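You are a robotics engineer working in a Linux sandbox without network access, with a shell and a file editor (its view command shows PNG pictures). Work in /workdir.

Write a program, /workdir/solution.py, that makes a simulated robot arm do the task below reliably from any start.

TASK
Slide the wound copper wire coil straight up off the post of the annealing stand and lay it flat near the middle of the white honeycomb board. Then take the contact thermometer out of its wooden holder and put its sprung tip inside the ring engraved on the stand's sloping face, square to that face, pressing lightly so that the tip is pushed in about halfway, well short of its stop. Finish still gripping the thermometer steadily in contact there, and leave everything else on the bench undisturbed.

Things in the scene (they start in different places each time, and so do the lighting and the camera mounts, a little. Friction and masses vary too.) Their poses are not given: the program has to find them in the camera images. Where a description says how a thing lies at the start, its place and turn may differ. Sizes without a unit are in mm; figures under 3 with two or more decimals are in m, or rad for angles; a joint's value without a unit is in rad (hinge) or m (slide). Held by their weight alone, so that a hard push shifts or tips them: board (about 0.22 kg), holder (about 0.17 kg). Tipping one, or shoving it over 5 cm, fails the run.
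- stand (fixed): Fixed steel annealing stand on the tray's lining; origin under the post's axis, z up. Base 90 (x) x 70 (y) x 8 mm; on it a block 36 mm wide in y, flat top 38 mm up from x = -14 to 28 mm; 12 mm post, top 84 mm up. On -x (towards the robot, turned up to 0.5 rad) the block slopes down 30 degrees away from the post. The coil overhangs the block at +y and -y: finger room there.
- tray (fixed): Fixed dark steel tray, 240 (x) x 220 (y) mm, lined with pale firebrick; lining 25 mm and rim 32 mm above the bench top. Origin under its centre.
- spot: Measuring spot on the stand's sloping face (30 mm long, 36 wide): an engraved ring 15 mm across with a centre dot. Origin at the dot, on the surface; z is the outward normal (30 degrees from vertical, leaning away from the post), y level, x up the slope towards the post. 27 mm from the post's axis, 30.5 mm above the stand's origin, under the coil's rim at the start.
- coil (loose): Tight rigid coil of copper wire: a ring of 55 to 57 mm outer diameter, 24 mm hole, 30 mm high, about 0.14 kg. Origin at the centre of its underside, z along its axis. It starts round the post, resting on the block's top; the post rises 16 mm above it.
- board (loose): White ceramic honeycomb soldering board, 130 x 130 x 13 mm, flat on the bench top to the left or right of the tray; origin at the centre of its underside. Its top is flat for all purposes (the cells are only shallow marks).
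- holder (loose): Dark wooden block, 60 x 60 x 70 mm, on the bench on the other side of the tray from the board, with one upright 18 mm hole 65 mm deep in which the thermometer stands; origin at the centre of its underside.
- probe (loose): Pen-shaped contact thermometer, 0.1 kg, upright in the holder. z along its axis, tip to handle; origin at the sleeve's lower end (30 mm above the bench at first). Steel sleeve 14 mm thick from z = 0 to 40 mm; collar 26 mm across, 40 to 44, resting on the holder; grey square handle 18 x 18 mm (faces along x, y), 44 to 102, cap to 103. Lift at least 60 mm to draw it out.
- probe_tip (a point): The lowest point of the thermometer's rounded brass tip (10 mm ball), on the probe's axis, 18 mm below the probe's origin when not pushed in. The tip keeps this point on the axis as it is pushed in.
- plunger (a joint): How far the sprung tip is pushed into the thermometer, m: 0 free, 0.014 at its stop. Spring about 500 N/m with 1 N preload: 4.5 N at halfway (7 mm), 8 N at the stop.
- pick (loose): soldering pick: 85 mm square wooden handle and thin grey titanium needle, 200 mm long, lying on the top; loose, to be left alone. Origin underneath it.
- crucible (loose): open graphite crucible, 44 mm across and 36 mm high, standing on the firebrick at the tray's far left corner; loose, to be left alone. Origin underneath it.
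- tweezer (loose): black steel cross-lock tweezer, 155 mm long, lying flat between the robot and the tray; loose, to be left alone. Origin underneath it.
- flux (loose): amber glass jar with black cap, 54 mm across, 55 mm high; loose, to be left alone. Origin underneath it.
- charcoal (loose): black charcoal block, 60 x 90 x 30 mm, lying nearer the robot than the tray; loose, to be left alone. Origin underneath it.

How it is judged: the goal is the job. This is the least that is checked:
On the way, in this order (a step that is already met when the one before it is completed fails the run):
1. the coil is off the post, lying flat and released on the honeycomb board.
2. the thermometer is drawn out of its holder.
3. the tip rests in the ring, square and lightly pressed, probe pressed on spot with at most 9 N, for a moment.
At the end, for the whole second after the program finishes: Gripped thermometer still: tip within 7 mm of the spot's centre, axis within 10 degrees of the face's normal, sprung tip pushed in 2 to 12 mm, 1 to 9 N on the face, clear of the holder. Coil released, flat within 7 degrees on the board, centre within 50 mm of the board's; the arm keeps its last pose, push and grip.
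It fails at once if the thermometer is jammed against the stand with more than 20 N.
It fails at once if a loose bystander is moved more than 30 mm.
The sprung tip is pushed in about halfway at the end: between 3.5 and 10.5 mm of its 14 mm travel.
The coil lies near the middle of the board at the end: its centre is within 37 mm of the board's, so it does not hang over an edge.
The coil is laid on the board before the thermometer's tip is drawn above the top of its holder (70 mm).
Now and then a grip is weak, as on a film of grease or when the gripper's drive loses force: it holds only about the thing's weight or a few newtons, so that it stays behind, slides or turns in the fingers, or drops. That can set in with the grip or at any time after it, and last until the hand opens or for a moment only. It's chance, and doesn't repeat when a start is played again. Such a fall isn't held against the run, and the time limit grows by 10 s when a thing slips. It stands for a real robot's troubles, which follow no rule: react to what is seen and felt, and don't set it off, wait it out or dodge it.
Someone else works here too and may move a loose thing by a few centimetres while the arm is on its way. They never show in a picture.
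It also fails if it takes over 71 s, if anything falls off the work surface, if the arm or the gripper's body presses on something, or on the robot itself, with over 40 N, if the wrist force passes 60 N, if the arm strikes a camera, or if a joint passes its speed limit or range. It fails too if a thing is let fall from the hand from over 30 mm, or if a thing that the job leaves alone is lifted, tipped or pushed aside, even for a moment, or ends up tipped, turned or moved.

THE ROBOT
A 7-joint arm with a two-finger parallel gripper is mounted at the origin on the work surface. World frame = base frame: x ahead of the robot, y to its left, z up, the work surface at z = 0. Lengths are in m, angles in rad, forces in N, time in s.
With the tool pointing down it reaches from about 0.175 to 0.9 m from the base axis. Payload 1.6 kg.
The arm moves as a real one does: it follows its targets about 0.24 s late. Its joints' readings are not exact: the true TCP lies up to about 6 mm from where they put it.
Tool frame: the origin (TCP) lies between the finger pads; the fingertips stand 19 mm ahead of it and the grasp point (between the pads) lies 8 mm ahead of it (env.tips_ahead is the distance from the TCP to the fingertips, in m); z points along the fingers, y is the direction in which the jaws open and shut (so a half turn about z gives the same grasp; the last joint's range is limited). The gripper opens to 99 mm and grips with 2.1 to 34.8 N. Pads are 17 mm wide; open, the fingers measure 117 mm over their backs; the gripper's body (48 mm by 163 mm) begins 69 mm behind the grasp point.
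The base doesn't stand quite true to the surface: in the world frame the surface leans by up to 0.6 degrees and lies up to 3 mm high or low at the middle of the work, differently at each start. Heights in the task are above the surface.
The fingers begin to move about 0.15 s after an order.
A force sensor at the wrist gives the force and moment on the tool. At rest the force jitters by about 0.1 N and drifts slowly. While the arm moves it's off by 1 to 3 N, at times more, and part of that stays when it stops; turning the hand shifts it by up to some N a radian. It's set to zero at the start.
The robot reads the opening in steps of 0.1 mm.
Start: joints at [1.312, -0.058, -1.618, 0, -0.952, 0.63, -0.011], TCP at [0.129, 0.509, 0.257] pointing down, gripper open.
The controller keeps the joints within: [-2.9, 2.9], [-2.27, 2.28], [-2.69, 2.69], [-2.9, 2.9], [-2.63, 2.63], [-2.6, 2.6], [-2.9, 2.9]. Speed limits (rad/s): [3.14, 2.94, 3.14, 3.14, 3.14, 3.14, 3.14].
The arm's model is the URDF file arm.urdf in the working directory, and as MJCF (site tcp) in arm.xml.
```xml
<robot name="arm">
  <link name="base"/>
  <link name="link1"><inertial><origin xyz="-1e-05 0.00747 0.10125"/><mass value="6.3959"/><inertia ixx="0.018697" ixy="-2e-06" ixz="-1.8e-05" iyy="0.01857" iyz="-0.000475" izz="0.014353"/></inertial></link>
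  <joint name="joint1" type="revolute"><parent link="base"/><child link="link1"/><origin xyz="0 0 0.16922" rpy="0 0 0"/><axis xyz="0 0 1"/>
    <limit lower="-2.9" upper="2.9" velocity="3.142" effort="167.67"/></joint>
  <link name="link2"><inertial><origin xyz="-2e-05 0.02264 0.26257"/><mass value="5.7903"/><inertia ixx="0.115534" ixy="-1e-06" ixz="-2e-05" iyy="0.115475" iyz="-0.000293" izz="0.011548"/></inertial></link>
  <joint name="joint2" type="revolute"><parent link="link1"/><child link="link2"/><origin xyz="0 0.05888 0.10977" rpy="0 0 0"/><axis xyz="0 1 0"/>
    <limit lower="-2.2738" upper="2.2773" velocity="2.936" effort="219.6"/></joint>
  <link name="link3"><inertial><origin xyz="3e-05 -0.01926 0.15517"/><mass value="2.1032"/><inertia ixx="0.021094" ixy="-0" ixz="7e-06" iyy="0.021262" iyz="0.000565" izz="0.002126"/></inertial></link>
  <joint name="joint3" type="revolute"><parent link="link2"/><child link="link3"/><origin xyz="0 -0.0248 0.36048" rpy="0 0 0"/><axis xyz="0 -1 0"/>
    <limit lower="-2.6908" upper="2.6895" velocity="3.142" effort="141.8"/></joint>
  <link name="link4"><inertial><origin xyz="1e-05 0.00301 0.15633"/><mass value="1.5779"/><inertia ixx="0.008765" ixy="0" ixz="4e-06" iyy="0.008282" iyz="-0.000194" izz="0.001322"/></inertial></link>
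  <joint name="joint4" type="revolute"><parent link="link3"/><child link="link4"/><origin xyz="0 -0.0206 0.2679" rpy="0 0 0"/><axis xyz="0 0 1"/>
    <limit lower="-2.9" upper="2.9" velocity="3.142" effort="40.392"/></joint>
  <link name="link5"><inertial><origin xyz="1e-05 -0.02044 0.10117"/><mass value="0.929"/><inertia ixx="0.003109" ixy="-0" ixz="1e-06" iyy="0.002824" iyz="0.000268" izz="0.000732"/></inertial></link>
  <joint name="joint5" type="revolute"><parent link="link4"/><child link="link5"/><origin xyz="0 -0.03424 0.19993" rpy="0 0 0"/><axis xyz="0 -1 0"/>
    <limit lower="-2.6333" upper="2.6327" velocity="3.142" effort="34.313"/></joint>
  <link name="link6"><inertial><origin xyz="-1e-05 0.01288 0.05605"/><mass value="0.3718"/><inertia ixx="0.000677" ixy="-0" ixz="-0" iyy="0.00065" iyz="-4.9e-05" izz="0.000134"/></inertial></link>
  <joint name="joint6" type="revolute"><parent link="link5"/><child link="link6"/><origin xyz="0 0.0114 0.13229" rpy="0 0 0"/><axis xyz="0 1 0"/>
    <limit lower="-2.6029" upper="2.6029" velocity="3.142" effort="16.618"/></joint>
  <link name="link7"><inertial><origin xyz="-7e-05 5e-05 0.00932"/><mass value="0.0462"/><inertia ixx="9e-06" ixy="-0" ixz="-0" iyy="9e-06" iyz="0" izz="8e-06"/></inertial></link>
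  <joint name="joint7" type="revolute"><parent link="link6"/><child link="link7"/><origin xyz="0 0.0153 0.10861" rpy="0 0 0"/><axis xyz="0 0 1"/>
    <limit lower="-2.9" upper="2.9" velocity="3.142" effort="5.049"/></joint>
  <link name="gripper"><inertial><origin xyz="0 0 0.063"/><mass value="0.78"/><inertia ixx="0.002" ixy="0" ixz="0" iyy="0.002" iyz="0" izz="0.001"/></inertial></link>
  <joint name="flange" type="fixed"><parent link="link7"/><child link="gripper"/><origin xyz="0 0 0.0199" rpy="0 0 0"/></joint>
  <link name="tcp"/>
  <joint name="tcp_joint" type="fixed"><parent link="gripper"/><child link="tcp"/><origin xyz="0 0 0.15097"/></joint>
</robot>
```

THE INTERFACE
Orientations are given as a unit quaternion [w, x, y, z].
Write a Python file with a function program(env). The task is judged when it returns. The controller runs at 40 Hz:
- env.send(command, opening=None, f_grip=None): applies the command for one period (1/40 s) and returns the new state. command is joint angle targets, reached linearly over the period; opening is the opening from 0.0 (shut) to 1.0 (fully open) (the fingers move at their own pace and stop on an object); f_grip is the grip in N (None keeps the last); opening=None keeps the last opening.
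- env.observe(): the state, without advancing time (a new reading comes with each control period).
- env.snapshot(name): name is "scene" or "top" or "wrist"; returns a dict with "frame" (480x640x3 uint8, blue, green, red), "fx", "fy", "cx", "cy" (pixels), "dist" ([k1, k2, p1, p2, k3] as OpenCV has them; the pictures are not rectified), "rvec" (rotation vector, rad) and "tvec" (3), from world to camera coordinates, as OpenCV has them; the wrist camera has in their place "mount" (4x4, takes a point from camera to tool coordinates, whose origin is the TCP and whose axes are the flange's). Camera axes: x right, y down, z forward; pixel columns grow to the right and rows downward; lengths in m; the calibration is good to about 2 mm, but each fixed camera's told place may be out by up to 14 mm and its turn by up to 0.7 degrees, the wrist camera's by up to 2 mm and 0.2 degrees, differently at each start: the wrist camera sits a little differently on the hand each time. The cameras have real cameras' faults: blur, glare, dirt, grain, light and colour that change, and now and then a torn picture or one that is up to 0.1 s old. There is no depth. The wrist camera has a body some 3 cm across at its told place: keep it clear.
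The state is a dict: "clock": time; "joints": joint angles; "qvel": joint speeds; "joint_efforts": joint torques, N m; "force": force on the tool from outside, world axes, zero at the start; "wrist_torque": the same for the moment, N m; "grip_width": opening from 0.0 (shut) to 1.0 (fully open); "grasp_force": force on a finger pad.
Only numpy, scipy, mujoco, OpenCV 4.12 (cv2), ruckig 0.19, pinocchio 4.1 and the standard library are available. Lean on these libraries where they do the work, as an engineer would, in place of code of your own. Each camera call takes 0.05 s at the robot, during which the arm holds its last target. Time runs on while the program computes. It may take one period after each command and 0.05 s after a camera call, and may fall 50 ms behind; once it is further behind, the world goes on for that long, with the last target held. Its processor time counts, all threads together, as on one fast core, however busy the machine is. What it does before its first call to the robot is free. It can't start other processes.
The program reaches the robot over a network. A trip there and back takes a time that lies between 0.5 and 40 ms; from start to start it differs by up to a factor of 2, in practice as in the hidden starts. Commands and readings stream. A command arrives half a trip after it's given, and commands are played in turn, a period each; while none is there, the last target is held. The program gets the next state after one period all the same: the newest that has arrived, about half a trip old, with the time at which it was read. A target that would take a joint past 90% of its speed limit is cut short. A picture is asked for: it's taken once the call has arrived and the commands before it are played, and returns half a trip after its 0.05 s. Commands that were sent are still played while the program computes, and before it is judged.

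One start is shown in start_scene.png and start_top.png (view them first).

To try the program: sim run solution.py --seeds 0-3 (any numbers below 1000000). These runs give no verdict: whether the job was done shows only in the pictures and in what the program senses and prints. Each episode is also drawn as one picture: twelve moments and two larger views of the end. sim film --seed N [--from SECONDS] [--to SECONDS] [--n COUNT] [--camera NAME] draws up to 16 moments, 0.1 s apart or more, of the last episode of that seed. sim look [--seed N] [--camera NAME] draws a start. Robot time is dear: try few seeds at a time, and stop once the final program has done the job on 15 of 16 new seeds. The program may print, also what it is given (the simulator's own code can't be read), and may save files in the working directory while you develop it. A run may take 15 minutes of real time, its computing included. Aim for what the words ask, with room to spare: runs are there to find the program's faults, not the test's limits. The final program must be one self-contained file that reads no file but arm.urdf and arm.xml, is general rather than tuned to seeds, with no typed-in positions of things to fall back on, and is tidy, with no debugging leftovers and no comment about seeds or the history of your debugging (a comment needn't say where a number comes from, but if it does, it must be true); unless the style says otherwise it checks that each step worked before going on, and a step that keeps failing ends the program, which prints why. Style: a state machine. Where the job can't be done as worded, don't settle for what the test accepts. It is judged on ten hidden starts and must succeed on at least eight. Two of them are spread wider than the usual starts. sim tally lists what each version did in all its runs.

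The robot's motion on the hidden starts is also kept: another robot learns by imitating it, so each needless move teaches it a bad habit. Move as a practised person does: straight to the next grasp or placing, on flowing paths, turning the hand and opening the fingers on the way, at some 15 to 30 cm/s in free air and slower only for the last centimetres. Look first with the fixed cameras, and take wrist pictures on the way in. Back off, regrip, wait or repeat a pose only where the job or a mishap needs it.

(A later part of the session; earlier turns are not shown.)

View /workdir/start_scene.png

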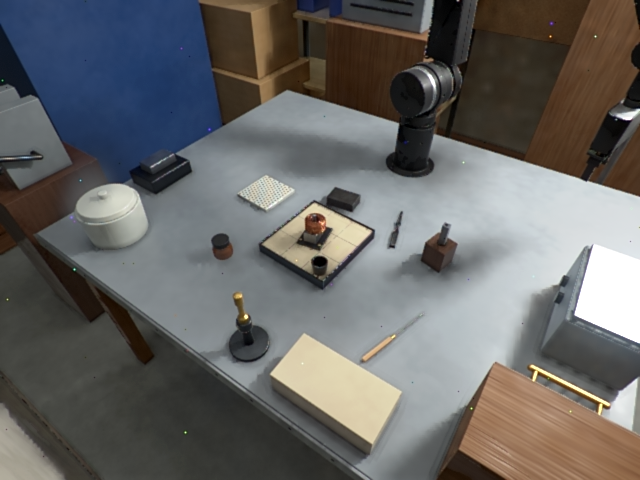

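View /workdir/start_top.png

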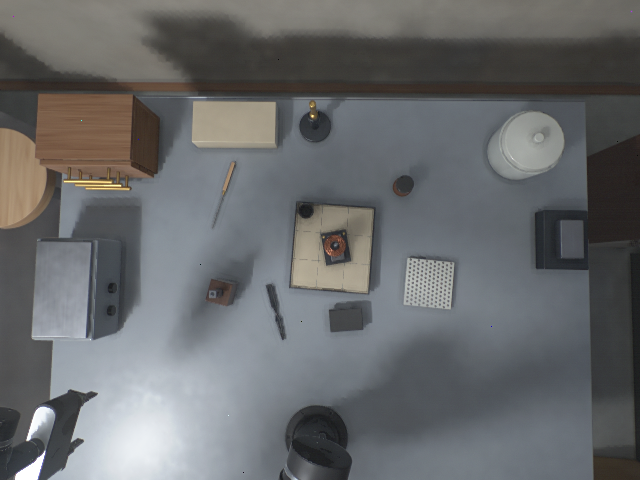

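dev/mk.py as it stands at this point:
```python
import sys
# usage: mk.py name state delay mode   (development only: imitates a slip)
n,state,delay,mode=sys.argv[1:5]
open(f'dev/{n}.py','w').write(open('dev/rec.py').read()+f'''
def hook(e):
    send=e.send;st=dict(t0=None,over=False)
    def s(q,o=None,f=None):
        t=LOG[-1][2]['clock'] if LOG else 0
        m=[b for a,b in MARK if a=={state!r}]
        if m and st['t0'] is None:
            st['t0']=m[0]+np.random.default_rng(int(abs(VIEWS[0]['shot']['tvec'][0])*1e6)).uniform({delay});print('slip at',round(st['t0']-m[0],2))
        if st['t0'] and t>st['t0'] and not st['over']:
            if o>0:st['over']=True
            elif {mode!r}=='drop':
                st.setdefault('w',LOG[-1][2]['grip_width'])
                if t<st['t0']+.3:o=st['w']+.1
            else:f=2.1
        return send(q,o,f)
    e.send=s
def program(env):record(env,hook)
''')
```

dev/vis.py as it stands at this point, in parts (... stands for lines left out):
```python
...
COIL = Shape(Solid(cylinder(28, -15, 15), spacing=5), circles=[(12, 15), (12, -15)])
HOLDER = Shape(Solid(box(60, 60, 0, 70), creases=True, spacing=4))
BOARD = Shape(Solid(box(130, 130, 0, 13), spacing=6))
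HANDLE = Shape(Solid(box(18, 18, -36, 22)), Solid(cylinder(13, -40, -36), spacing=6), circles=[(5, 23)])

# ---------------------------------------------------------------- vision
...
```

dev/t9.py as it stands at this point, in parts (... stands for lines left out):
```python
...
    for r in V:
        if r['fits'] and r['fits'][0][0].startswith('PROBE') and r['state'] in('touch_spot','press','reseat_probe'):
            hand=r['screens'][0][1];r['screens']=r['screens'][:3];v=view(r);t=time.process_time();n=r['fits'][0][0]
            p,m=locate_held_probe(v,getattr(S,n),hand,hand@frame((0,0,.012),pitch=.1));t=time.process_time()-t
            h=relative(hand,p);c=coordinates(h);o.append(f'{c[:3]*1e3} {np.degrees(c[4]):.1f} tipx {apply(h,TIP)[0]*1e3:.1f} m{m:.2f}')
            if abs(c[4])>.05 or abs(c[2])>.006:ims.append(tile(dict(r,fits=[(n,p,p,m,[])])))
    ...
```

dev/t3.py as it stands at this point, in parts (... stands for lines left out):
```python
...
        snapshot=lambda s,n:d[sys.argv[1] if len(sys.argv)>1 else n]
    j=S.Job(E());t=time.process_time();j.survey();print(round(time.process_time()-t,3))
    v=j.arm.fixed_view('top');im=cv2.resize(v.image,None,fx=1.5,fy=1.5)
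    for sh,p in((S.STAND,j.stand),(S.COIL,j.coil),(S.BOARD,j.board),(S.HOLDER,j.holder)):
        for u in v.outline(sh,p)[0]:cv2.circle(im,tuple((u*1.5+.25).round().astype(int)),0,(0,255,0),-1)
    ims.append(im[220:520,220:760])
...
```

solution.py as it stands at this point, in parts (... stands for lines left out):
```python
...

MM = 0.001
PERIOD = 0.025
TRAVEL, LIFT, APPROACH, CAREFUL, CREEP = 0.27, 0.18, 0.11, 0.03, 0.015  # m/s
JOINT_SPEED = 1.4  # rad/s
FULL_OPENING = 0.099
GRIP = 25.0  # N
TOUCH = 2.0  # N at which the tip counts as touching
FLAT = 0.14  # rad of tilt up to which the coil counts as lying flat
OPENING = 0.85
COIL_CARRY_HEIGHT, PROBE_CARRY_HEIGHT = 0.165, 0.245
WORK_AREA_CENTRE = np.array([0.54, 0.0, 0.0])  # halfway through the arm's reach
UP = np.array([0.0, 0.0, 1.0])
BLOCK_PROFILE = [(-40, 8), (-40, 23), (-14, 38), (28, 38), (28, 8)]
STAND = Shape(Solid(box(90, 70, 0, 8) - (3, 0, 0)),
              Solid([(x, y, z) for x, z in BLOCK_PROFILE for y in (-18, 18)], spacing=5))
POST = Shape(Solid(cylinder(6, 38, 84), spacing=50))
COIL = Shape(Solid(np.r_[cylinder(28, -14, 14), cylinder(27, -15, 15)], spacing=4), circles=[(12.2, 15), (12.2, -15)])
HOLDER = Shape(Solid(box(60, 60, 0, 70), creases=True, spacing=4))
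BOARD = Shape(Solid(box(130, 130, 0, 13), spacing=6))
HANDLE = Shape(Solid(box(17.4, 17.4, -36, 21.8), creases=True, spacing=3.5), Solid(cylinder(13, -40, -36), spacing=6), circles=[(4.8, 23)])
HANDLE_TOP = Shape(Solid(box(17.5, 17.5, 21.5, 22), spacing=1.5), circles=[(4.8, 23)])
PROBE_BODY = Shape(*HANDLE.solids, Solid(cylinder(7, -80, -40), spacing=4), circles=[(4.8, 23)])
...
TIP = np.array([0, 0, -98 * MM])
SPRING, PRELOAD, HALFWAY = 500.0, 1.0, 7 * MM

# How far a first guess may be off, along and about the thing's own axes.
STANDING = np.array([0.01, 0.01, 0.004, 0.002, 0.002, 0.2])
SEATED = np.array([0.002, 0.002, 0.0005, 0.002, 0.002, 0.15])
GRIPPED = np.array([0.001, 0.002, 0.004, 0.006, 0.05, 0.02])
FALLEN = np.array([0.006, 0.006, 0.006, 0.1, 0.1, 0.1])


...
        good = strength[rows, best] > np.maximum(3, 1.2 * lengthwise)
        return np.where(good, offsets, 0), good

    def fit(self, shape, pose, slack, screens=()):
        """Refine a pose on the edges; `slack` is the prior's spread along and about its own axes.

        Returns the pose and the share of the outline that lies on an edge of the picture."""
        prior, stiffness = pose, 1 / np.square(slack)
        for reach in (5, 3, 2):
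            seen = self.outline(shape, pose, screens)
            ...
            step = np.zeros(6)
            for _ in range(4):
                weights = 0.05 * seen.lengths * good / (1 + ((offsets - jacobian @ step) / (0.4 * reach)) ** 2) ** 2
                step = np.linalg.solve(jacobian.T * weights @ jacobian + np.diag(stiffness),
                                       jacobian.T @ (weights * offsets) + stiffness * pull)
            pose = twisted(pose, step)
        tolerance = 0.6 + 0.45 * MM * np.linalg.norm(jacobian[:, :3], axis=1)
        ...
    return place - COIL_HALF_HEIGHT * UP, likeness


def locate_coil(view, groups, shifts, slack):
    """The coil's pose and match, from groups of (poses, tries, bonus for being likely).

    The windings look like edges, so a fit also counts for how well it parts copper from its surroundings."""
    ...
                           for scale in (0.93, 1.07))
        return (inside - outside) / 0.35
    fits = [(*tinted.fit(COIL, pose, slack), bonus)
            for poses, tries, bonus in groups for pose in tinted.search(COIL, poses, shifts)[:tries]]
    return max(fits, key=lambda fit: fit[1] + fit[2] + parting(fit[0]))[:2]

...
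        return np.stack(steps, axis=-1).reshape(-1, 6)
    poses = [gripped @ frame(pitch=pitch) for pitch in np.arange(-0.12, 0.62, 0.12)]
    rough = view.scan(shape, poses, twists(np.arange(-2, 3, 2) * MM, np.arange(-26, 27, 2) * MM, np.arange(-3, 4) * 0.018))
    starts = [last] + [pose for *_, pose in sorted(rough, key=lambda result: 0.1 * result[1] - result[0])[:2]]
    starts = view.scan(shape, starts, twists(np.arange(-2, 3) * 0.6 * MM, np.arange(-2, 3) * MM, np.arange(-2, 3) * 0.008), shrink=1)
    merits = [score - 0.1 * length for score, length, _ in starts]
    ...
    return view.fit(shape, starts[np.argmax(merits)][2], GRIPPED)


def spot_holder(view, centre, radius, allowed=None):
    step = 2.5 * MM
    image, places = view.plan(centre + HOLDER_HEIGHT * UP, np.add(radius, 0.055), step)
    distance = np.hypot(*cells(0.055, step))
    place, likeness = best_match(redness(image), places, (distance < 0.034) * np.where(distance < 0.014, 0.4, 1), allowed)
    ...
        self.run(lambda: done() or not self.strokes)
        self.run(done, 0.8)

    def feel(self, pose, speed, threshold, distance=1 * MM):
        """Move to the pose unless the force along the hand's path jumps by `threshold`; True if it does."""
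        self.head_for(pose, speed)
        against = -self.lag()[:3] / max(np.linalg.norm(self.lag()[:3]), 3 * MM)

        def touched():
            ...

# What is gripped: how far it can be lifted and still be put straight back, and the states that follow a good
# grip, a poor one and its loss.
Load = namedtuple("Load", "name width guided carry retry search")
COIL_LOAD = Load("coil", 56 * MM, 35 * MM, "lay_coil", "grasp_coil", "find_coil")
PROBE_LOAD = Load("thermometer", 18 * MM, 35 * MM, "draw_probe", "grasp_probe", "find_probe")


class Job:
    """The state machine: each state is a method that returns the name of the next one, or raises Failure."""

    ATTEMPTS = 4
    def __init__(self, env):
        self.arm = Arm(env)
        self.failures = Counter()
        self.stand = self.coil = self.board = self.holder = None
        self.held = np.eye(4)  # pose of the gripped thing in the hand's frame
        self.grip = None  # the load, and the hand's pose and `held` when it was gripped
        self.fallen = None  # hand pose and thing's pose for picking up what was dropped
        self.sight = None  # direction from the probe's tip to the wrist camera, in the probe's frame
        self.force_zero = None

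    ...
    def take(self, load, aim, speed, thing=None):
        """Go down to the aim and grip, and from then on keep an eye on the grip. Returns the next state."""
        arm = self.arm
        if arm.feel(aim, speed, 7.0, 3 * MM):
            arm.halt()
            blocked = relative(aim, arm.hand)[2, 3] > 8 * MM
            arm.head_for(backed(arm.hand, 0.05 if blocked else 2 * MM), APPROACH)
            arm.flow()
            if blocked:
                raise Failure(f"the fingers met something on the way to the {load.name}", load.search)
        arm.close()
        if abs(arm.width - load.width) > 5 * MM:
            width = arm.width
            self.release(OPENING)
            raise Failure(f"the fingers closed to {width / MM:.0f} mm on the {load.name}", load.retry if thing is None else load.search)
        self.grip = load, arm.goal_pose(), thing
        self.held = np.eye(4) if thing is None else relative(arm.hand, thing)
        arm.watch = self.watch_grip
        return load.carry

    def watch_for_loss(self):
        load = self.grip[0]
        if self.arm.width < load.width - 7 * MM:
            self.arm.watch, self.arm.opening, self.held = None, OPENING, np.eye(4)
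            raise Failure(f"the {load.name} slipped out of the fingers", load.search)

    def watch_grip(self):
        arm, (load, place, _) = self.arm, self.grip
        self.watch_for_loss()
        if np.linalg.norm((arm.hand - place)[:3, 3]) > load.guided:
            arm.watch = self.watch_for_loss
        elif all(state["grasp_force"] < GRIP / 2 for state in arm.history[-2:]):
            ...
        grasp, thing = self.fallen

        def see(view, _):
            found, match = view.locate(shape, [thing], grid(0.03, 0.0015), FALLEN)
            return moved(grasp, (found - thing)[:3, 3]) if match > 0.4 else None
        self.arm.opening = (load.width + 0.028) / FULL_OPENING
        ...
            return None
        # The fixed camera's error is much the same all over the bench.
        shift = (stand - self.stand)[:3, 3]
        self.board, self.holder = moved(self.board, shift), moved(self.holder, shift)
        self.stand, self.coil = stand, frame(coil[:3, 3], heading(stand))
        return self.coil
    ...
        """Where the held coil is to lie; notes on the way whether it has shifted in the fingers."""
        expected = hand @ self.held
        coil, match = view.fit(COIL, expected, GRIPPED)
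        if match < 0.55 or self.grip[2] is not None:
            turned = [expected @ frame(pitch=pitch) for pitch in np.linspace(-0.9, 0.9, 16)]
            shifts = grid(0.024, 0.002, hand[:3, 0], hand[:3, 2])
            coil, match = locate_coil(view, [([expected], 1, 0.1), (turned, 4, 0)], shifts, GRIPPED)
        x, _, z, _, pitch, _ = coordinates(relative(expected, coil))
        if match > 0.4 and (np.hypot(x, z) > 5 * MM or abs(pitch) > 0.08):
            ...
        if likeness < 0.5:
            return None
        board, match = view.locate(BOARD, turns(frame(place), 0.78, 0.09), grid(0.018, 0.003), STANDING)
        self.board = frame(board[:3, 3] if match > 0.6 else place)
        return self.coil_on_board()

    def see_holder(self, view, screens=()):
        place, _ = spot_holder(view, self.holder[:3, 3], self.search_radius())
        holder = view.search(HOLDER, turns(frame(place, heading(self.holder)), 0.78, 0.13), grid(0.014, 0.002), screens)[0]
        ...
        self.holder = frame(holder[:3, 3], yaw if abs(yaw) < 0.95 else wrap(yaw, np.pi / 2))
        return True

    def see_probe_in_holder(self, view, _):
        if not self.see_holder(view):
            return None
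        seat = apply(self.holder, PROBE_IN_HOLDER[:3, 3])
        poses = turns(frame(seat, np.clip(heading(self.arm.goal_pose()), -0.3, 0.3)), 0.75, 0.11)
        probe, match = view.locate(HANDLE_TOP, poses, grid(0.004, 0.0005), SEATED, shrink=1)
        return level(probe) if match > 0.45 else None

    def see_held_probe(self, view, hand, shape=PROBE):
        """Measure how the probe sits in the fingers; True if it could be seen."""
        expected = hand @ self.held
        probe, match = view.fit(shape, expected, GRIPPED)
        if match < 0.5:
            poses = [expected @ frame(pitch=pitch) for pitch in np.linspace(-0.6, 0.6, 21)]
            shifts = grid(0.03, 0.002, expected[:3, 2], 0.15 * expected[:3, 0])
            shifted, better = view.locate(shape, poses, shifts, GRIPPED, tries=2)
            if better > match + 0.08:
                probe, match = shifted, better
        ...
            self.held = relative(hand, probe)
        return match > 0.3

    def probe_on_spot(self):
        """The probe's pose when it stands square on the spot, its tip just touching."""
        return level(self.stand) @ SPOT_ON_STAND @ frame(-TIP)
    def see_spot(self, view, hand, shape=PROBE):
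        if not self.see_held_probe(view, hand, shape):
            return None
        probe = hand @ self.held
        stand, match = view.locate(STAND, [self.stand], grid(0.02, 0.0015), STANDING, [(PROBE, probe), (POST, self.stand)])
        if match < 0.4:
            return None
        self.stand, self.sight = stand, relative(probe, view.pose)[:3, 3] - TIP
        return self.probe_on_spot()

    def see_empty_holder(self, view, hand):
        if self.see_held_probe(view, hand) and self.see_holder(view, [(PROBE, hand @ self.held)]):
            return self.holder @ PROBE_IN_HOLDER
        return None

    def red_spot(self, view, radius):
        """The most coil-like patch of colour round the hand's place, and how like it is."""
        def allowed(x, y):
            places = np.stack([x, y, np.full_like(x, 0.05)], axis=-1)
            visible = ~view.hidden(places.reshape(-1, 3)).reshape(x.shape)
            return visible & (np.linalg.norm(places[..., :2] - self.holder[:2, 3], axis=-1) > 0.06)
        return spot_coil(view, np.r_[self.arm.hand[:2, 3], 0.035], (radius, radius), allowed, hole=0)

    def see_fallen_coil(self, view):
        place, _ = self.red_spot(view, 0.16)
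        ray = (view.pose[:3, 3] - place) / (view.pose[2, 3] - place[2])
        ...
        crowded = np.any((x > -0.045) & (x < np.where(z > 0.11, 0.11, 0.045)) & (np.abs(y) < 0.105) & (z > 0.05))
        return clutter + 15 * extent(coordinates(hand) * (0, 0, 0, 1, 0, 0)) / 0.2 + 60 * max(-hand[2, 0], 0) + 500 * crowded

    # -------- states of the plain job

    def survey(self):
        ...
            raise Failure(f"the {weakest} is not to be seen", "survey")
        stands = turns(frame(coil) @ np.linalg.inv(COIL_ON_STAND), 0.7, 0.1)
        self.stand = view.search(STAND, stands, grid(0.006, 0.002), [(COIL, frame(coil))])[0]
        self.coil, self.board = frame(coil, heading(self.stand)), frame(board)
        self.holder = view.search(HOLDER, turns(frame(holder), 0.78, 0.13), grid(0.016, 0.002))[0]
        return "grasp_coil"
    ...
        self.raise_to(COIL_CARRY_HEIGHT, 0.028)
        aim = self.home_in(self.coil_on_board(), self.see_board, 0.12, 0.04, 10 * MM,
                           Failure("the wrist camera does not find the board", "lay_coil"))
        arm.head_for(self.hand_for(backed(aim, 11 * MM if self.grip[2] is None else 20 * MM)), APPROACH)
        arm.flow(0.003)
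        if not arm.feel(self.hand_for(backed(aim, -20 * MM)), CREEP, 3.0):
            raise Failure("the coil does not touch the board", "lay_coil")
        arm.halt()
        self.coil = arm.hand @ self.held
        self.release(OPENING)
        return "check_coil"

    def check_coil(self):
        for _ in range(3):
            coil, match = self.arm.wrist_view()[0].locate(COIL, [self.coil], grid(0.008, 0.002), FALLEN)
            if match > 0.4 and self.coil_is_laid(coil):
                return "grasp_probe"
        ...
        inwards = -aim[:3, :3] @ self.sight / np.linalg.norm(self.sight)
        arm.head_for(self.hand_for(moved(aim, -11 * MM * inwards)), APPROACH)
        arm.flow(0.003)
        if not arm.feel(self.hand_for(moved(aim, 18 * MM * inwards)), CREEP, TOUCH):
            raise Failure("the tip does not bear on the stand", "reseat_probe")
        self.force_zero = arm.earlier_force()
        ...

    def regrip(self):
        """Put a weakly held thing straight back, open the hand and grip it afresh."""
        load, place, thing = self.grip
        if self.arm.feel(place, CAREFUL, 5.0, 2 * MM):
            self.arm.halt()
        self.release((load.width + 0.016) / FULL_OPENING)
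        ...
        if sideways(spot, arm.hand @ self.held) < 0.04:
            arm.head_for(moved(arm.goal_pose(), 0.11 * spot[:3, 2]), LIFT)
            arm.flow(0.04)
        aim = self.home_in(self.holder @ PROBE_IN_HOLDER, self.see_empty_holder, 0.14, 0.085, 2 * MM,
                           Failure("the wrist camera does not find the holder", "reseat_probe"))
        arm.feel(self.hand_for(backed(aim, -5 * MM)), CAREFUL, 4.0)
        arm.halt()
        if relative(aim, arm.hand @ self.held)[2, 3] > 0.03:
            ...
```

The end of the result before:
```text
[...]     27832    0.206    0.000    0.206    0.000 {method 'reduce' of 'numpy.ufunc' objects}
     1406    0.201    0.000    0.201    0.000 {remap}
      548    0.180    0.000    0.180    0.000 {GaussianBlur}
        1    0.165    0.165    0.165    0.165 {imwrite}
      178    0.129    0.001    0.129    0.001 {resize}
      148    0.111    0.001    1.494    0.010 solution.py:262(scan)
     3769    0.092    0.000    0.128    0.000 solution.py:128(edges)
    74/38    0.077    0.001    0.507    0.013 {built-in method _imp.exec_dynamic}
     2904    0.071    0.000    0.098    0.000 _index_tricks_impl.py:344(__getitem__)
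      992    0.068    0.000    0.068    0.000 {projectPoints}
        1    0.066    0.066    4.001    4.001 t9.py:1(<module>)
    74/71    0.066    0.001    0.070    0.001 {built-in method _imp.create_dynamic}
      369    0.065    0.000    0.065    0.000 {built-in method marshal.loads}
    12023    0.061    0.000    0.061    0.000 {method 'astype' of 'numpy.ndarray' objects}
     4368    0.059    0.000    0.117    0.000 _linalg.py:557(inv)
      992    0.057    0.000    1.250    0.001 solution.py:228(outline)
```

```bash
cd /workdir; python - <<'E'
s=open('solution.py').read()
def rep(a,b):
    global s
    assert s.count(a)==1,(s.count(a),a)
    s=s.replace(a,b)
def between(a,b,new):
    global s
    i=s.index(a);j=s.index(b,i);s=s[:i]+new+s[j:]
rep("box(17.4, 17.4, -36, 21.8)","box(18, 18, -36, 22)")
rep("GRIPPED = np.array([0.001, 0.002, 0.004, 0.006, 0.05, 0.02])","GRIPPED = np.array([0.001, 0.002, 0.0015, 0.006, 0.02, 0.02])")
between("    starts = [last]","\n\ndef spot_holder(",'''    stayed = view.fit(shape, last, GRIPPED)
    starts = [stayed[0]] + [pose for *_, pose in sorted(rough, key=lambda result: 0.1 * result[1] - result[0])[:2]]
    fine = view.scan(shape, starts, twists(np.arange(-1, 2) * 0.6 * MM, np.arange(-2, 3) * MM, np.arange(-2, 3) * 0.008), shrink=1)
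    merits = [score - 0.1 * length for score, length, _ in fine]
    best = fine[np.argmax(merits)][2]
    ends = [view.project(apply(pose, [TIP, 22 * MM * UP]))[0] for pose in (stayed[0], best)]
    if max(merits) < 1.12 * merits[0] or np.abs(ends[0] - ends[1]).max() < 3.5:
        return stayed
    return view.fit(shape, best, GRIPPED)
''')
open('solution.py','w').write(s)
t=open('dev/t9.py').read()
t=t.replace("o=[]\n","o=[];h=np.eye(4)\n").replace("hand@frame((0,0,.012),pitch=.1)","hand@h")
open('dev/t9.py','w').write(t)
E
python dev/t9.py
```

```text
0afa | [ 0.1 -0.9 -0.5] 0.6 tipx -0.9 m0.63 | [ 0.1 -0.8 -0.7] 0.8 tipx -1.3 m0.56 | [ 0.2 -0.9 -0.7] 1.3 tipx -2.1 m0.52 | 0.030
0de8 | [-0.2 -0.9  0.7] -0.3 tipx 0.3 m0.66 | [-0.  -1.   0.8] -0.3 tipx 0.5 m0.61 | [-0.  -0.7  0.8] 0.2 tipx -0.4 m0.70 | 0.030
13f9 | [-0.6 -0.4  0.4] 0.4 tipx -1.4 m0.56 | [-1.  -0.4  0.1] 0.8 tipx -2.3 m0.55 | [-1.1 -0.5 -0.2] 1.5 tipx -3.8 m0.53 | 0.030
185b | [-0.1 -0.5  0.1] -0.4 tipx 0.7 m0.58 | [-0.2 -0.6 -0.1] -0.3 tipx 0.4 m0.62 | [-0.4 -0.4 -0. ] -0.2 tipx -0.1 m0.61 | 0.026
1c4d | [-1.6 -0.2  0.6] -1.5 tipx 1.0 m0.57 | [-1.6 -0.2  0.6] -1.5 tipx 1.0 m0.51 | [-1.7 -0.2  0.8] -1.2 tipx 0.4 m0.55 | 0.032
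2753 | [-0.3 -0.5 -0.4] 0.8 tipx -1.7 m0.54 | [-0.6 -0.5 -0.6] 1.1 tipx -2.5 m0.50 | [-0.8 -0.6 -0.8] 1.6 tipx -3.6 m0.58 | 0.026
2daa | [-0.3  0.  -0.2] 0.7 tipx -1.5 m0.51 | [-0.5 -0.  -0.4] 0.9 tipx -2.0 m0.51 | [-0.8  0.  -0.5] 1.3 tipx -3.0 m0.51 | 0.030
2e74 | 0.030
4453 | [ 0.1  1.  -1. ] 0.8 tipx -1.2 m0.70 | [ 0.   1.1 -1.2] 1.2 tipx -2.1 m0.67 | [ 0.   1.2 -1.4] 1.4 tipx -2.5 m0.64 | 0.030
9b35 | [-0.3  0.3  0.3] -0.1 tipx -0.1 m0.54 | [-0.4  0.5  0. ] -0.5 tipx 0.5 m0.59 | [-0.5  0.9 -0.3] -0.1 tipx -0.3 m0.47 | 0.031
b8da
   [-0.2 -0.8 -0.1] 0.4 tipx -0.8 m0.67
   [-2.8 -0.5 -2.5] 4.0 tipx -9.7 m0.64
   [-0.9 -0.8  8.4] 4.2 tipx -8.1 m0.68
   [-0.5 -0.3  9.9] 14.3 tipx -24.8 m0.56
   [-0.8 -0.4  9.7] 13.6 tipx -23.8 m0.72
   [-1.  -0.4  9.1] 13.5 tipx -23.9 m0.61
   [-1.2 -0.4  8.8] 13.4 tipx -24.0 m0.66
   [-1.4 -0.4  8.7] 13.4 tipx -24.2 m0.69
   [-1.5 -0.5  8.3] 13.3 tipx -24.1 m0.69
   [-1.7 -0.5  8. ] 13.4 tipx -24.4 m0.63
   [-1.8 -0.5  7.7] 13.4 tipx -24.5 m0.66
   [-2.1 -0.4  7.7] 13.1 tipx -24.2 m0.74
   [-2.2 -0.5  7.4] 12.9 tipx -24.1 m0.78
   [-2.3 -0.5  7.1] 12.8 tipx -24.0 m0.78
   [-2.4 -0.5  7. ] 12.8 tipx -24.0 m0.76
   [-2.4 -0.5  7. ] 12.7 tipx -24.0 m0.81
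   [-2.4 -0.5  7. ] 12.7 tipx -23.9 m0.76
   [-2.5 -0.5  6.8] 12.7 tipx -24.0 m0.79
   [-2.5 -0.6  6.8] 12.7 tipx -24.0 m0.79
   [-2.5 -0.6  6.8] 12.5 tipx -23.7 m0.70
   [-2.5 -0.6  6.8] 12.5 tipx -23.7 m0.75
   [-2.6 -0.5  6.8] 12.6 tipx -24.0 m0.78
   [-2.6 -0.6  6.7] 12.6 tipx -24.0 m0.78
   0.031
bac0 | [-0.1  0.4 -0.7] 0.5 tipx -1.0 m0.60 | [-0.2  0.4 -0.9] 0.8 tipx -1.6 m0.57 | [-0.4  0.6 -1.1] 1.0 tipx -2.2 m0.61 | 0.026
d2d5 | [-0.8 -0.6  0.8] 0.4 tipx -1.4 m0.57 | [-0.8 -0.8  0.6] 0.5 tipx -1.7 m0.65 | [-0.8 -0.8  0.4] 0.7 tipx -2.0 m0.63 | 0.031
d97c | [ 0.1 -0.7 -0.1] 0.4 tipx -0.6 m0.62 | [ 0.1 -0.5  0. ] 0.5 tipx -0.8 m0.54 | [ 0.2 -0.6 -0.1] 1.1 tipx -1.6 m0.59 | 0.026
dbaa | [-0.3  1.1  0.2] 0.3 tipx -0.8 m0.60 | [-0.4  1.2  0.1] 0.4 tipx -1.0 m0.58 | [-0.5  1.2  0.1] 0.3 tipx -1.0 m0.64 | 0.032
e037 | [-0.4 -1.  -0.2] 0.8 tipx -1.7 m0.64 | [-0.7 -1.  -0.4] 1.2 tipx -2.7 m0.63 | [-1.1 -0.7 -0.2] 1.5 tipx -3.7 m0.66 | 0.030
ece9 | [-0.3 -0.3 -0.2] 0.4 tipx -1.0 m0.47 | [-0.2 -0.2 -1.1] 1.1 tipx -2.0 m0.49 | [-0.4 -0.2 -1.4] 1.3 tipx -2.7 m0.58 | 0.026
f4cb | [-0.3  0.3  0.3] 1.0 tipx -2.0 m0.64 | [-1.3  0.3  1.9] -0.9 tipx 0.3 m0.56 | [-1.4  0.3  2. ] -0.7 tipx -0.2 m0.51 | 0.030
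f66b | [-0.4 -0.3  0. ] 0.5 tipx -1.2 m0.52 | [-1.  -0.2  0.3] 0.2 tipx -1.4 m0.67 | [-1.1 -0.2  0.4] 0.4 tipx -1.8 m0.62 | 0.030
```

```bash
cd /workdir; python - <<'E'
s=open('solution.py').read()
def rep(a,b):
    global s
    assert s.count(a)==1,(s.count(a),a)
    s=s.replace(a,b)
def between(a,b,new):
    global s
    i=s.index(a);j=s.index(b,i);s=s[:i]+new+s[j:]
rep("GRIP = 25.0","GRIP = 30.0")
rep("0.11, 0.03, 0.015","0.11, 0.023, 0.015")
rep("POST = Shape(","TRAY = Shape(Solid(box(240, 220, 0, 32), spacing=10), Solid(box(230, 210, 31, 32.5), spacing=10))\nPOST = Shape(")
rep("FALLEN = np.array([0.006, 0.006, 0.006, 0.1, 0.1, 0.1])","FALLEN = np.array([0.006, 0.006, 0.001, 0.05, 0.05, 0.05])\nTUMBLED = np.array([0.006, 0.006, 0.006, 0.1, 0.1, 0.1])")
# slack is given along world axes for shifts
rep("`slack` is the prior's spread along and about its own axes.","`slack` is the guess's spread along and about its own axes, or along and\n        about those of `axes`.")
rep("def fit(self, shape, pose, slack, screens=()):","def fit(self, shape, pose, slack, screens=()):")
s=s.replace("`slack` is the guess's spread along and about its own axes, or along and\n        about those of `axes`.","`slack` is the guess's spread along and about the axes of `upright(pose)`.")
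s=s.replace("`slack` is the guess's spread along and about the axes of `upright(pose)`.","`slack` is the covariance of the guess, as a twist in the world's axes.")
s=s.replace("`slack` is the covariance of the guess, as a twist in the world's axes.","`slack` says how far the guess may be off.")
rep("        prior, stiffness = pose, 1 / np.square(slack)","        axes = np.kron(np.eye(2), np.eye(3) if slack.own_axes else pose[:3, :3])\n        prior, stiffness = pose, axes.T / np.square(np.r_[slack.shift, slack.turn]) @ axes")
rep("np.diag(stiffness),","stiffness,")
rep("stiffness * pull","stiffness @ pull")
between("# How far a first guess","\n\n# ------",'''# How far a first guess may be off, along and about the world's axes or the thing's own.
Slack = namedtuple("Slack", "shift turn own_axes", defaults=[False])
STANDING = Slack((0.01, 0.01, 0.004), (0.002, 0.002, 0.2))
SEATED = Slack((0.002, 0.002, 0.0005), (0.002, 0.002, 0.15))
LYING = Slack((0.006, 0.006, 0.0005), (0.04, 0.04, 0.1))
TUMBLED = Slack((0.006, 0.006, 0.006), (0.1, 0.1, 0.1))
GRIPPED = Slack((0.001, 0.002, 0.0015), (0.006, 0.02, 0.02), own_axes=True)
''')
rep("def locate_coil(view, groups, shifts, slack):","def locate_coil(view, groups):")
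rep("(poses, tries, bonus for being likely)","(poses, shifts, slack, tries, bonus for being likely)")
rep("for poses, tries, bonus in groups for","for poses, shifts, slack, tries, bonus in groups if poses for")
rep("[([expected], 1, 0.1), (turned, 4, 0)], shifts, GRIPPED)","[([expected], shifts, GRIPPED, 1, 0.25), (turned, shifts, GRIPPED, 4, 0)])")
rep("        self.board = frame(board[:3, 3] if match > 0.6 else place)","        self.board = level(board) if match > 0.6 else frame(place)")
rep("view.locate(shape, [thing], grid(0.03, 0.0015), FALLEN)","view.locate(shape, [thing], grid(0.03, 0.0015), LYING)")
rep("grid(0.008, 0.002), FALLEN)","grid(0.008, 0.002), TUMBLED)")
rep("self.stand = self.coil = self.board = self.holder = None","self.tray = self.stand = self.coil = self.board = self.holder = None")
rep("        self.board, self.holder = moved(self.board, shift), moved(self.holder, shift)","        self.tray, self.board, self.holder = (moved(pose, shift) for pose in (self.tray, self.board, self.holder))")
rep("        self.coil, self.board = frame(coil","        self.tray = view.search(TRAY, turns(frame(tray * (1, 1, 0)), 0.36, 0.03), grid(0.016, 0.002))[0]\n        self.coil, self.board = frame(coil")
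between("    def see_fallen_coil(","    # -------- states of the plain",'''    def ground(self, points):
        """Height above the bench of the known things at the points."""
        height = np.zeros(len(points))
        for pose, centre, half, top in (
                (self.board, 0, (65, 65), 13), (self.tray, 0, (122, 112), 32), (self.tray, 0, (113, 103), 25),
                (self.stand, -3, (46, 36), 33), (self.stand, -6, (35, 19), 63), (self.holder, 0, (32, 32), 70)):
            local = apply(np.linalg.inv(pose), points)[:, :2] / MM - (centre, 0)
            height[np.all(np.abs(local) < half, axis=1)] = top * MM
        return height

    def see_fallen_coil(self, view):
        place, _ = self.red_spot(view, 0.16)
        ray = (view.pose[:3, 3] - place) / (view.pose[2, 3] - place[2])
        shifts = grid(0.016, 0.002)

        def resting(half_height):
            floors = np.array([0, 13, 25, 33, 63]) * MM
            centres = place + np.outer(self.tray[2, 3] + floors + half_height - place[2], ray)
            return centres[np.isclose(self.ground(centres), floors)]

        def leaning(centre, lean, count):
            return [frame(centre, yaw, lean) for yaw in np.arange(count) * 2 * np.pi / count]
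        flat = [frame(centre) for centre in resting(COIL_HALF_HEIGHT)]
        on_edge = [pose for centre in resting(COIL_LOAD.width / 2) for pose in leaning(centre, np.pi / 2, 24)]
        propped = [pose for lean, count in ((0, 1), (0.3, 8), (0.6, 12), (0.95, 16), (1.3, 16)) for pose in leaning(place, lean, count)]
        anywhere = np.vstack([shifts + (height - place[2]) * ray for height in (0.02, 0.032, 0.045, 0.06, 0.08)])
        coil, match = locate_coil(view, [(flat, shifts, LYING, 2, 0.25), (on_edge, shifts, LYING, 4, 0.15),
                                         (propped, anywhere, TUMBLED, 6, 0)])
        return coil if match > 0.4 else None

    def see_fallen_probe(self, view):
        middle = frame((0, 0, 0.04))
        poses = [frame(np.r_[self.arm.hand[:2, 3], self.tray[2, 3] + floor + 0.012], yaw, -np.pi / 2) @ middle
                 for floor in (0, LINING_HEIGHT) for yaw in np.arange(48) * np.pi / 24]
        fits = [view.locate(PROBE, [pose @ frame(pitch=pitch) for pitch in (-0.2, 0, 0.2)], grid(0.012, 0.0015), TUMBLED)
                for pose in view.search(PROBE, poses, grid(0.16, 0.004))[:10]]
        probe, match = max(fits, key=lambda fit: fit[1])
        return probe if match > 0.5 else None

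    def awkwardness(self, view, hand):
        """Low for a grasp not yet tried, with clear ground under the fingers, room for palm and camera, and
        little turning."""
        prints = apply(level(hand), np.vstack([grid(0.012, 0.003) + (0, side * 0.043, -0.012) for side in (-1, 1)]))
        blocked = np.mean(self.tray[2, 3] + self.ground(prints) > prints[:, 2])
        pixels = np.float32(view.project(prints)[0]).reshape(2, -1, 2)
        clutter = np.log(cv2.remap(view.smooth, pixels, None, cv2.INTER_LINEAR) + 15).std(axis=1).mean()
        x, y, z = apply(np.linalg.inv(hand), [apply(self.stand, (0, 0, 0.084)), apply(self.holder, (0, 0, 0.133))]).T
        crowded = np.any((x > -0.045) & (x < np.where(z > 0.11, 0.11, 0.045)) & (np.abs(y) < 0.105) & (z > 0.05))
        tried = sum(extent(coordinates(relative(earlier, hand))) < 0.06 for earlier in self.blocked_grasps)
        return 10 * blocked + 3 * clutter + 5 * crowded + 2 * tried + 0.2 * abs(heading(hand)) + 0.5 * max(hand[0, 2], 0)

''')
rep("        self.sight = None","        self.blocked_grasps = []\n        self.sight = None")
rep("            if blocked:\n","            if blocked:\n                self.blocked_grasps.append(aim)\n")
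rep("    def feel(self, pose, speed, threshold, distance=1 * MM):","    def feel(self, pose, speed, distance=1 * MM, threshold=None):")
rep("jumps by `threshold`; True if it does.\"\"\"\n","jumps by `threshold`; True if it does.\"\"\"\n        threshold = threshold or 2.6 + 40 * speed\n")
rep("arm.feel(aim, speed, 7.0, 3 * MM)","arm.feel(aim, speed, 3 * MM)")
rep("CREEP, 3.0)","CREEP)")
rep("CREEP, TOUCH)","CREEP, threshold=TOUCH)")
rep("CAREFUL, 5.0, 2 * MM)","CAREFUL, 2 * MM)")
between("    def see_held_probe(","    def probe_on_spot",'''    def see_held_probe(self, view, hand, shape=PROBE):
        """Measure how the probe sits in the fingers; True if it could be seen."""
        probe, match = locate_held_probe(view, shape, hand @ self.grip.held, hand @ self.held)
        if match > 0.3:
            self.held = relative(hand, probe)
        return match > 0.3

''')
rep('''        probe = hand @ self.held
        stand, match''','''        shifted = relative(self.grip.held, self.held)
        if tilt(shifted) > 0.14 or abs(shifted[2, 3]) > 16 * MM:
            raise Failure("the thermometer has shifted in the fingers", "reseat_probe")
        probe = hand @ self.held
        stand, match''')
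between("    def see_empty_holder(","    def red_spot",'''    def see_empty_holder(self, view, hand):
        """The probe's seat. A holder that the probe mostly hides is taken to stand where it did."""
        if not self.see_held_probe(view, hand):
            return None
        screens = [(PROBE, hand @ self.held)]
        holder, match = view.locate(HOLDER, [self.holder], grid(0.04, 0.002), STANDING, screens)
        corners = apply(holder, box(60, 60, 70, 70) * MM)
        if match > 0.6 and np.mean(view.hidden(corners, screens)) < 0.6:
            self.holder = level(holder)
        return self.holder @ PROBE_IN_HOLDER

''')
between("    def see_holder(","        seat = apply(self.holder",'''    def see_probe_in_holder(self, view, _):
        place, _ = spot_holder(view, self.holder[:3, 3], self.search_radius())
        holder = view.search(HOLDER, turns(frame(place), 0.78, 0.13), grid(0.014, 0.002))[0]
        holder, match = view.fit(HOLDER, holder, STANDING, [(HANDLE, holder @ PROBE_IN_HOLDER)])
        if match < 0.45:
            return None
        self.holder = level(holder)
''')
rep('''Load = namedtuple("Load", "name width guided carry retry search")''','''Load = namedtuple("Load", "name width guided carry retry search")''')
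rep('''PROBE_LOAD = Load("thermometer", 18 * MM, 35 * MM, "draw_probe", "grasp_probe", "find_probe")
''','''PROBE_LOAD = Load("thermometer", 18 * MM, 35 * MM, "draw_probe", "grasp_probe", "find_probe")

# A grip as it was taken: the hand's pose, the load's pose in the hand, and the load's own pose if it had fallen.
Grip = namedtuple("Grip", "load hand held fallen")
''')
rep("        self.grip = None  # the load, and the hand's pose and `held` when it was gripped","        self.grip = None")
rep('''        self.grip = load, arm.goal_pose(), thing
        self.held = np.eye(4) if thing is None else relative(arm.hand, thing)
''','''        self.held = np.eye(4) if thing is None else relative(arm.hand, thing)
        self.grip = Grip(load, arm.goal_pose(), self.held, thing)
''')
rep("load = self.grip[0]","load = self.grip.load")
rep("arm, (load, place, _) = self.arm, self.grip","arm, load = self.arm, self.grip.load")
rep("(arm.hand - place)[:3, 3]","(arm.hand - self.grip.hand)[:3, 3]")
s=s.replace("self.grip[2]","self.grip.fallen")
rep("load, place, thing = self.grip","load, place, _, thing = self.grip")
between("        arm.feel(self.hand_for(backed(aim, -5",'''        self.release(OPENING)
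        return "grasp_probe"


def program''','''        aim = aim @ frame((RESEAT_OFFSETS[self.failures["reseat_probe"]], 0, 0))
        arm.head_for(self.hand_for(backed(aim, 0.064)), APPROACH)
        arm.flow(0.003)
        arm.feel(self.hand_for(backed(aim, -4 * MM)), CAREFUL)
        arm.halt()
        self.see_held_probe(*arm.wrist_view(), HANDLE)
        if relative(aim, arm.hand @ self.held)[2, 3] > 0.015:
            arm.head_for(self.hand_for(backed(aim, 0.085)), APPROACH)
            arm.flow()
            raise Failure("the thermometer does not enter its holder", "reseat_probe")
''')
rep("COIL_CARRY_HEIGHT, PROBE","RESEAT_OFFSETS = 0, 2.5 * MM, -2.5 * MM, 0  # along the hand's x axis, try by try\nCOIL_CARRY_HEIGHT, PROBE")
rep("        aim = self.home_in(self.holder @ PROBE_IN_HOLDER, self.see_empty_holder","        self.holder = frame(self.holder[:3, 3], wrap(heading(self.holder), np.pi / 2))\n        aim = self.home_in(self.holder @ PROBE_IN_HOLDER, self.see_empty_holder")
s=s.replace("        self.holder = frame(self.holder[:3, 3], wrap(heading(self.holder), np.pi / 2))\n","")
open('solution.py','w').write(s)
E
sed -i 's/(S.STAND,j.stand),/(S.TRAY,j.tray),(S.STAND,j.stand),/' dev/t3.py; python dev/t3.py >/dev/null; python dev/mk.py wp touch_spot 0.5,3 weak;  sim run dev/wp.py --seeds 24-27 | grep -v drawn
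```

View /workdir/pics/z.png

```text
seed 24: ran (25.82 s, 0.07 s of it while the program computed)
  peaks (forces smoothed over 0.04 s; joint_speed as a share of its limit): {'wrist_N': 18.0, 'joint_speed': 0.41}; upsets: ['board was moved 35 mm at 6.6 s']
  printed:
    slip at 0.7
    20.8 s, press: the tip is 12 mm off the spot, 7 degrees from square
    24.5 s: done.
    tag 1108 survey@0.0 grasp_coil@0.1 lay_coil@5.1 check_coil@10.1 grasp_probe@10.2 draw_probe@15.4 touch_spot@16.1 press@18.7 touch_spot@20.8 press@23.2
seed 25: ran (21.59 s, 0.07 s of it while the program computed)
  peaks (forces smoothed over 0.04 s; joint_speed as a share of its limit): {'wrist_N': 11.69, 'joint_speed': 0.37}
  printed:
    slip at 2.65
    20.3 s: done.
    tag 4bc6 survey@0.0 grasp_coil@0.1 lay_coil@5.3 check_coil@9.2 grasp_probe@9.3 draw_probe@14.5 touch_spot@15.2 press@19.1
seed 26: ran (22.12 s, 0.07 s of it while the program computed)
  peaks (forces smoothed over 0.04 s; joint_speed as a share of its limit): {'wrist_N': 13.11, 'joint_speed': 0.44}
  printed:
    14.8 s, draw_probe: the grip on the thermometer is weak
    slip at 1.29
    20.8 s: done.
    tag 9957 survey@0.0 grasp_coil@0.1 lay_coil@5.3 check_coil@9.4 grasp_probe@9.5 draw_probe@14.7 regrip@14.8 draw_probe@15.5 touch_spot@16.2 press@19.6
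seed 27: ran (21.86 s, 0.12 s of it while the program computed)
  peaks (forces smoothed over 0.04 s; joint_speed as a share of its limit): {'wrist_N': 20.23, 'joint_speed': 0.27}; upsets: ['board was moved 32 mm at 4.3 s']
  printed:
    slip at 1.22
    20.5 s: done.
    tag f75e survey@0.0 grasp_coil@0.1 lay_coil@5.0 check_coil@9.4 grasp_probe@9.5 draw_probe@15.1 touch_spot@15.8 press@19.3
4 run
```

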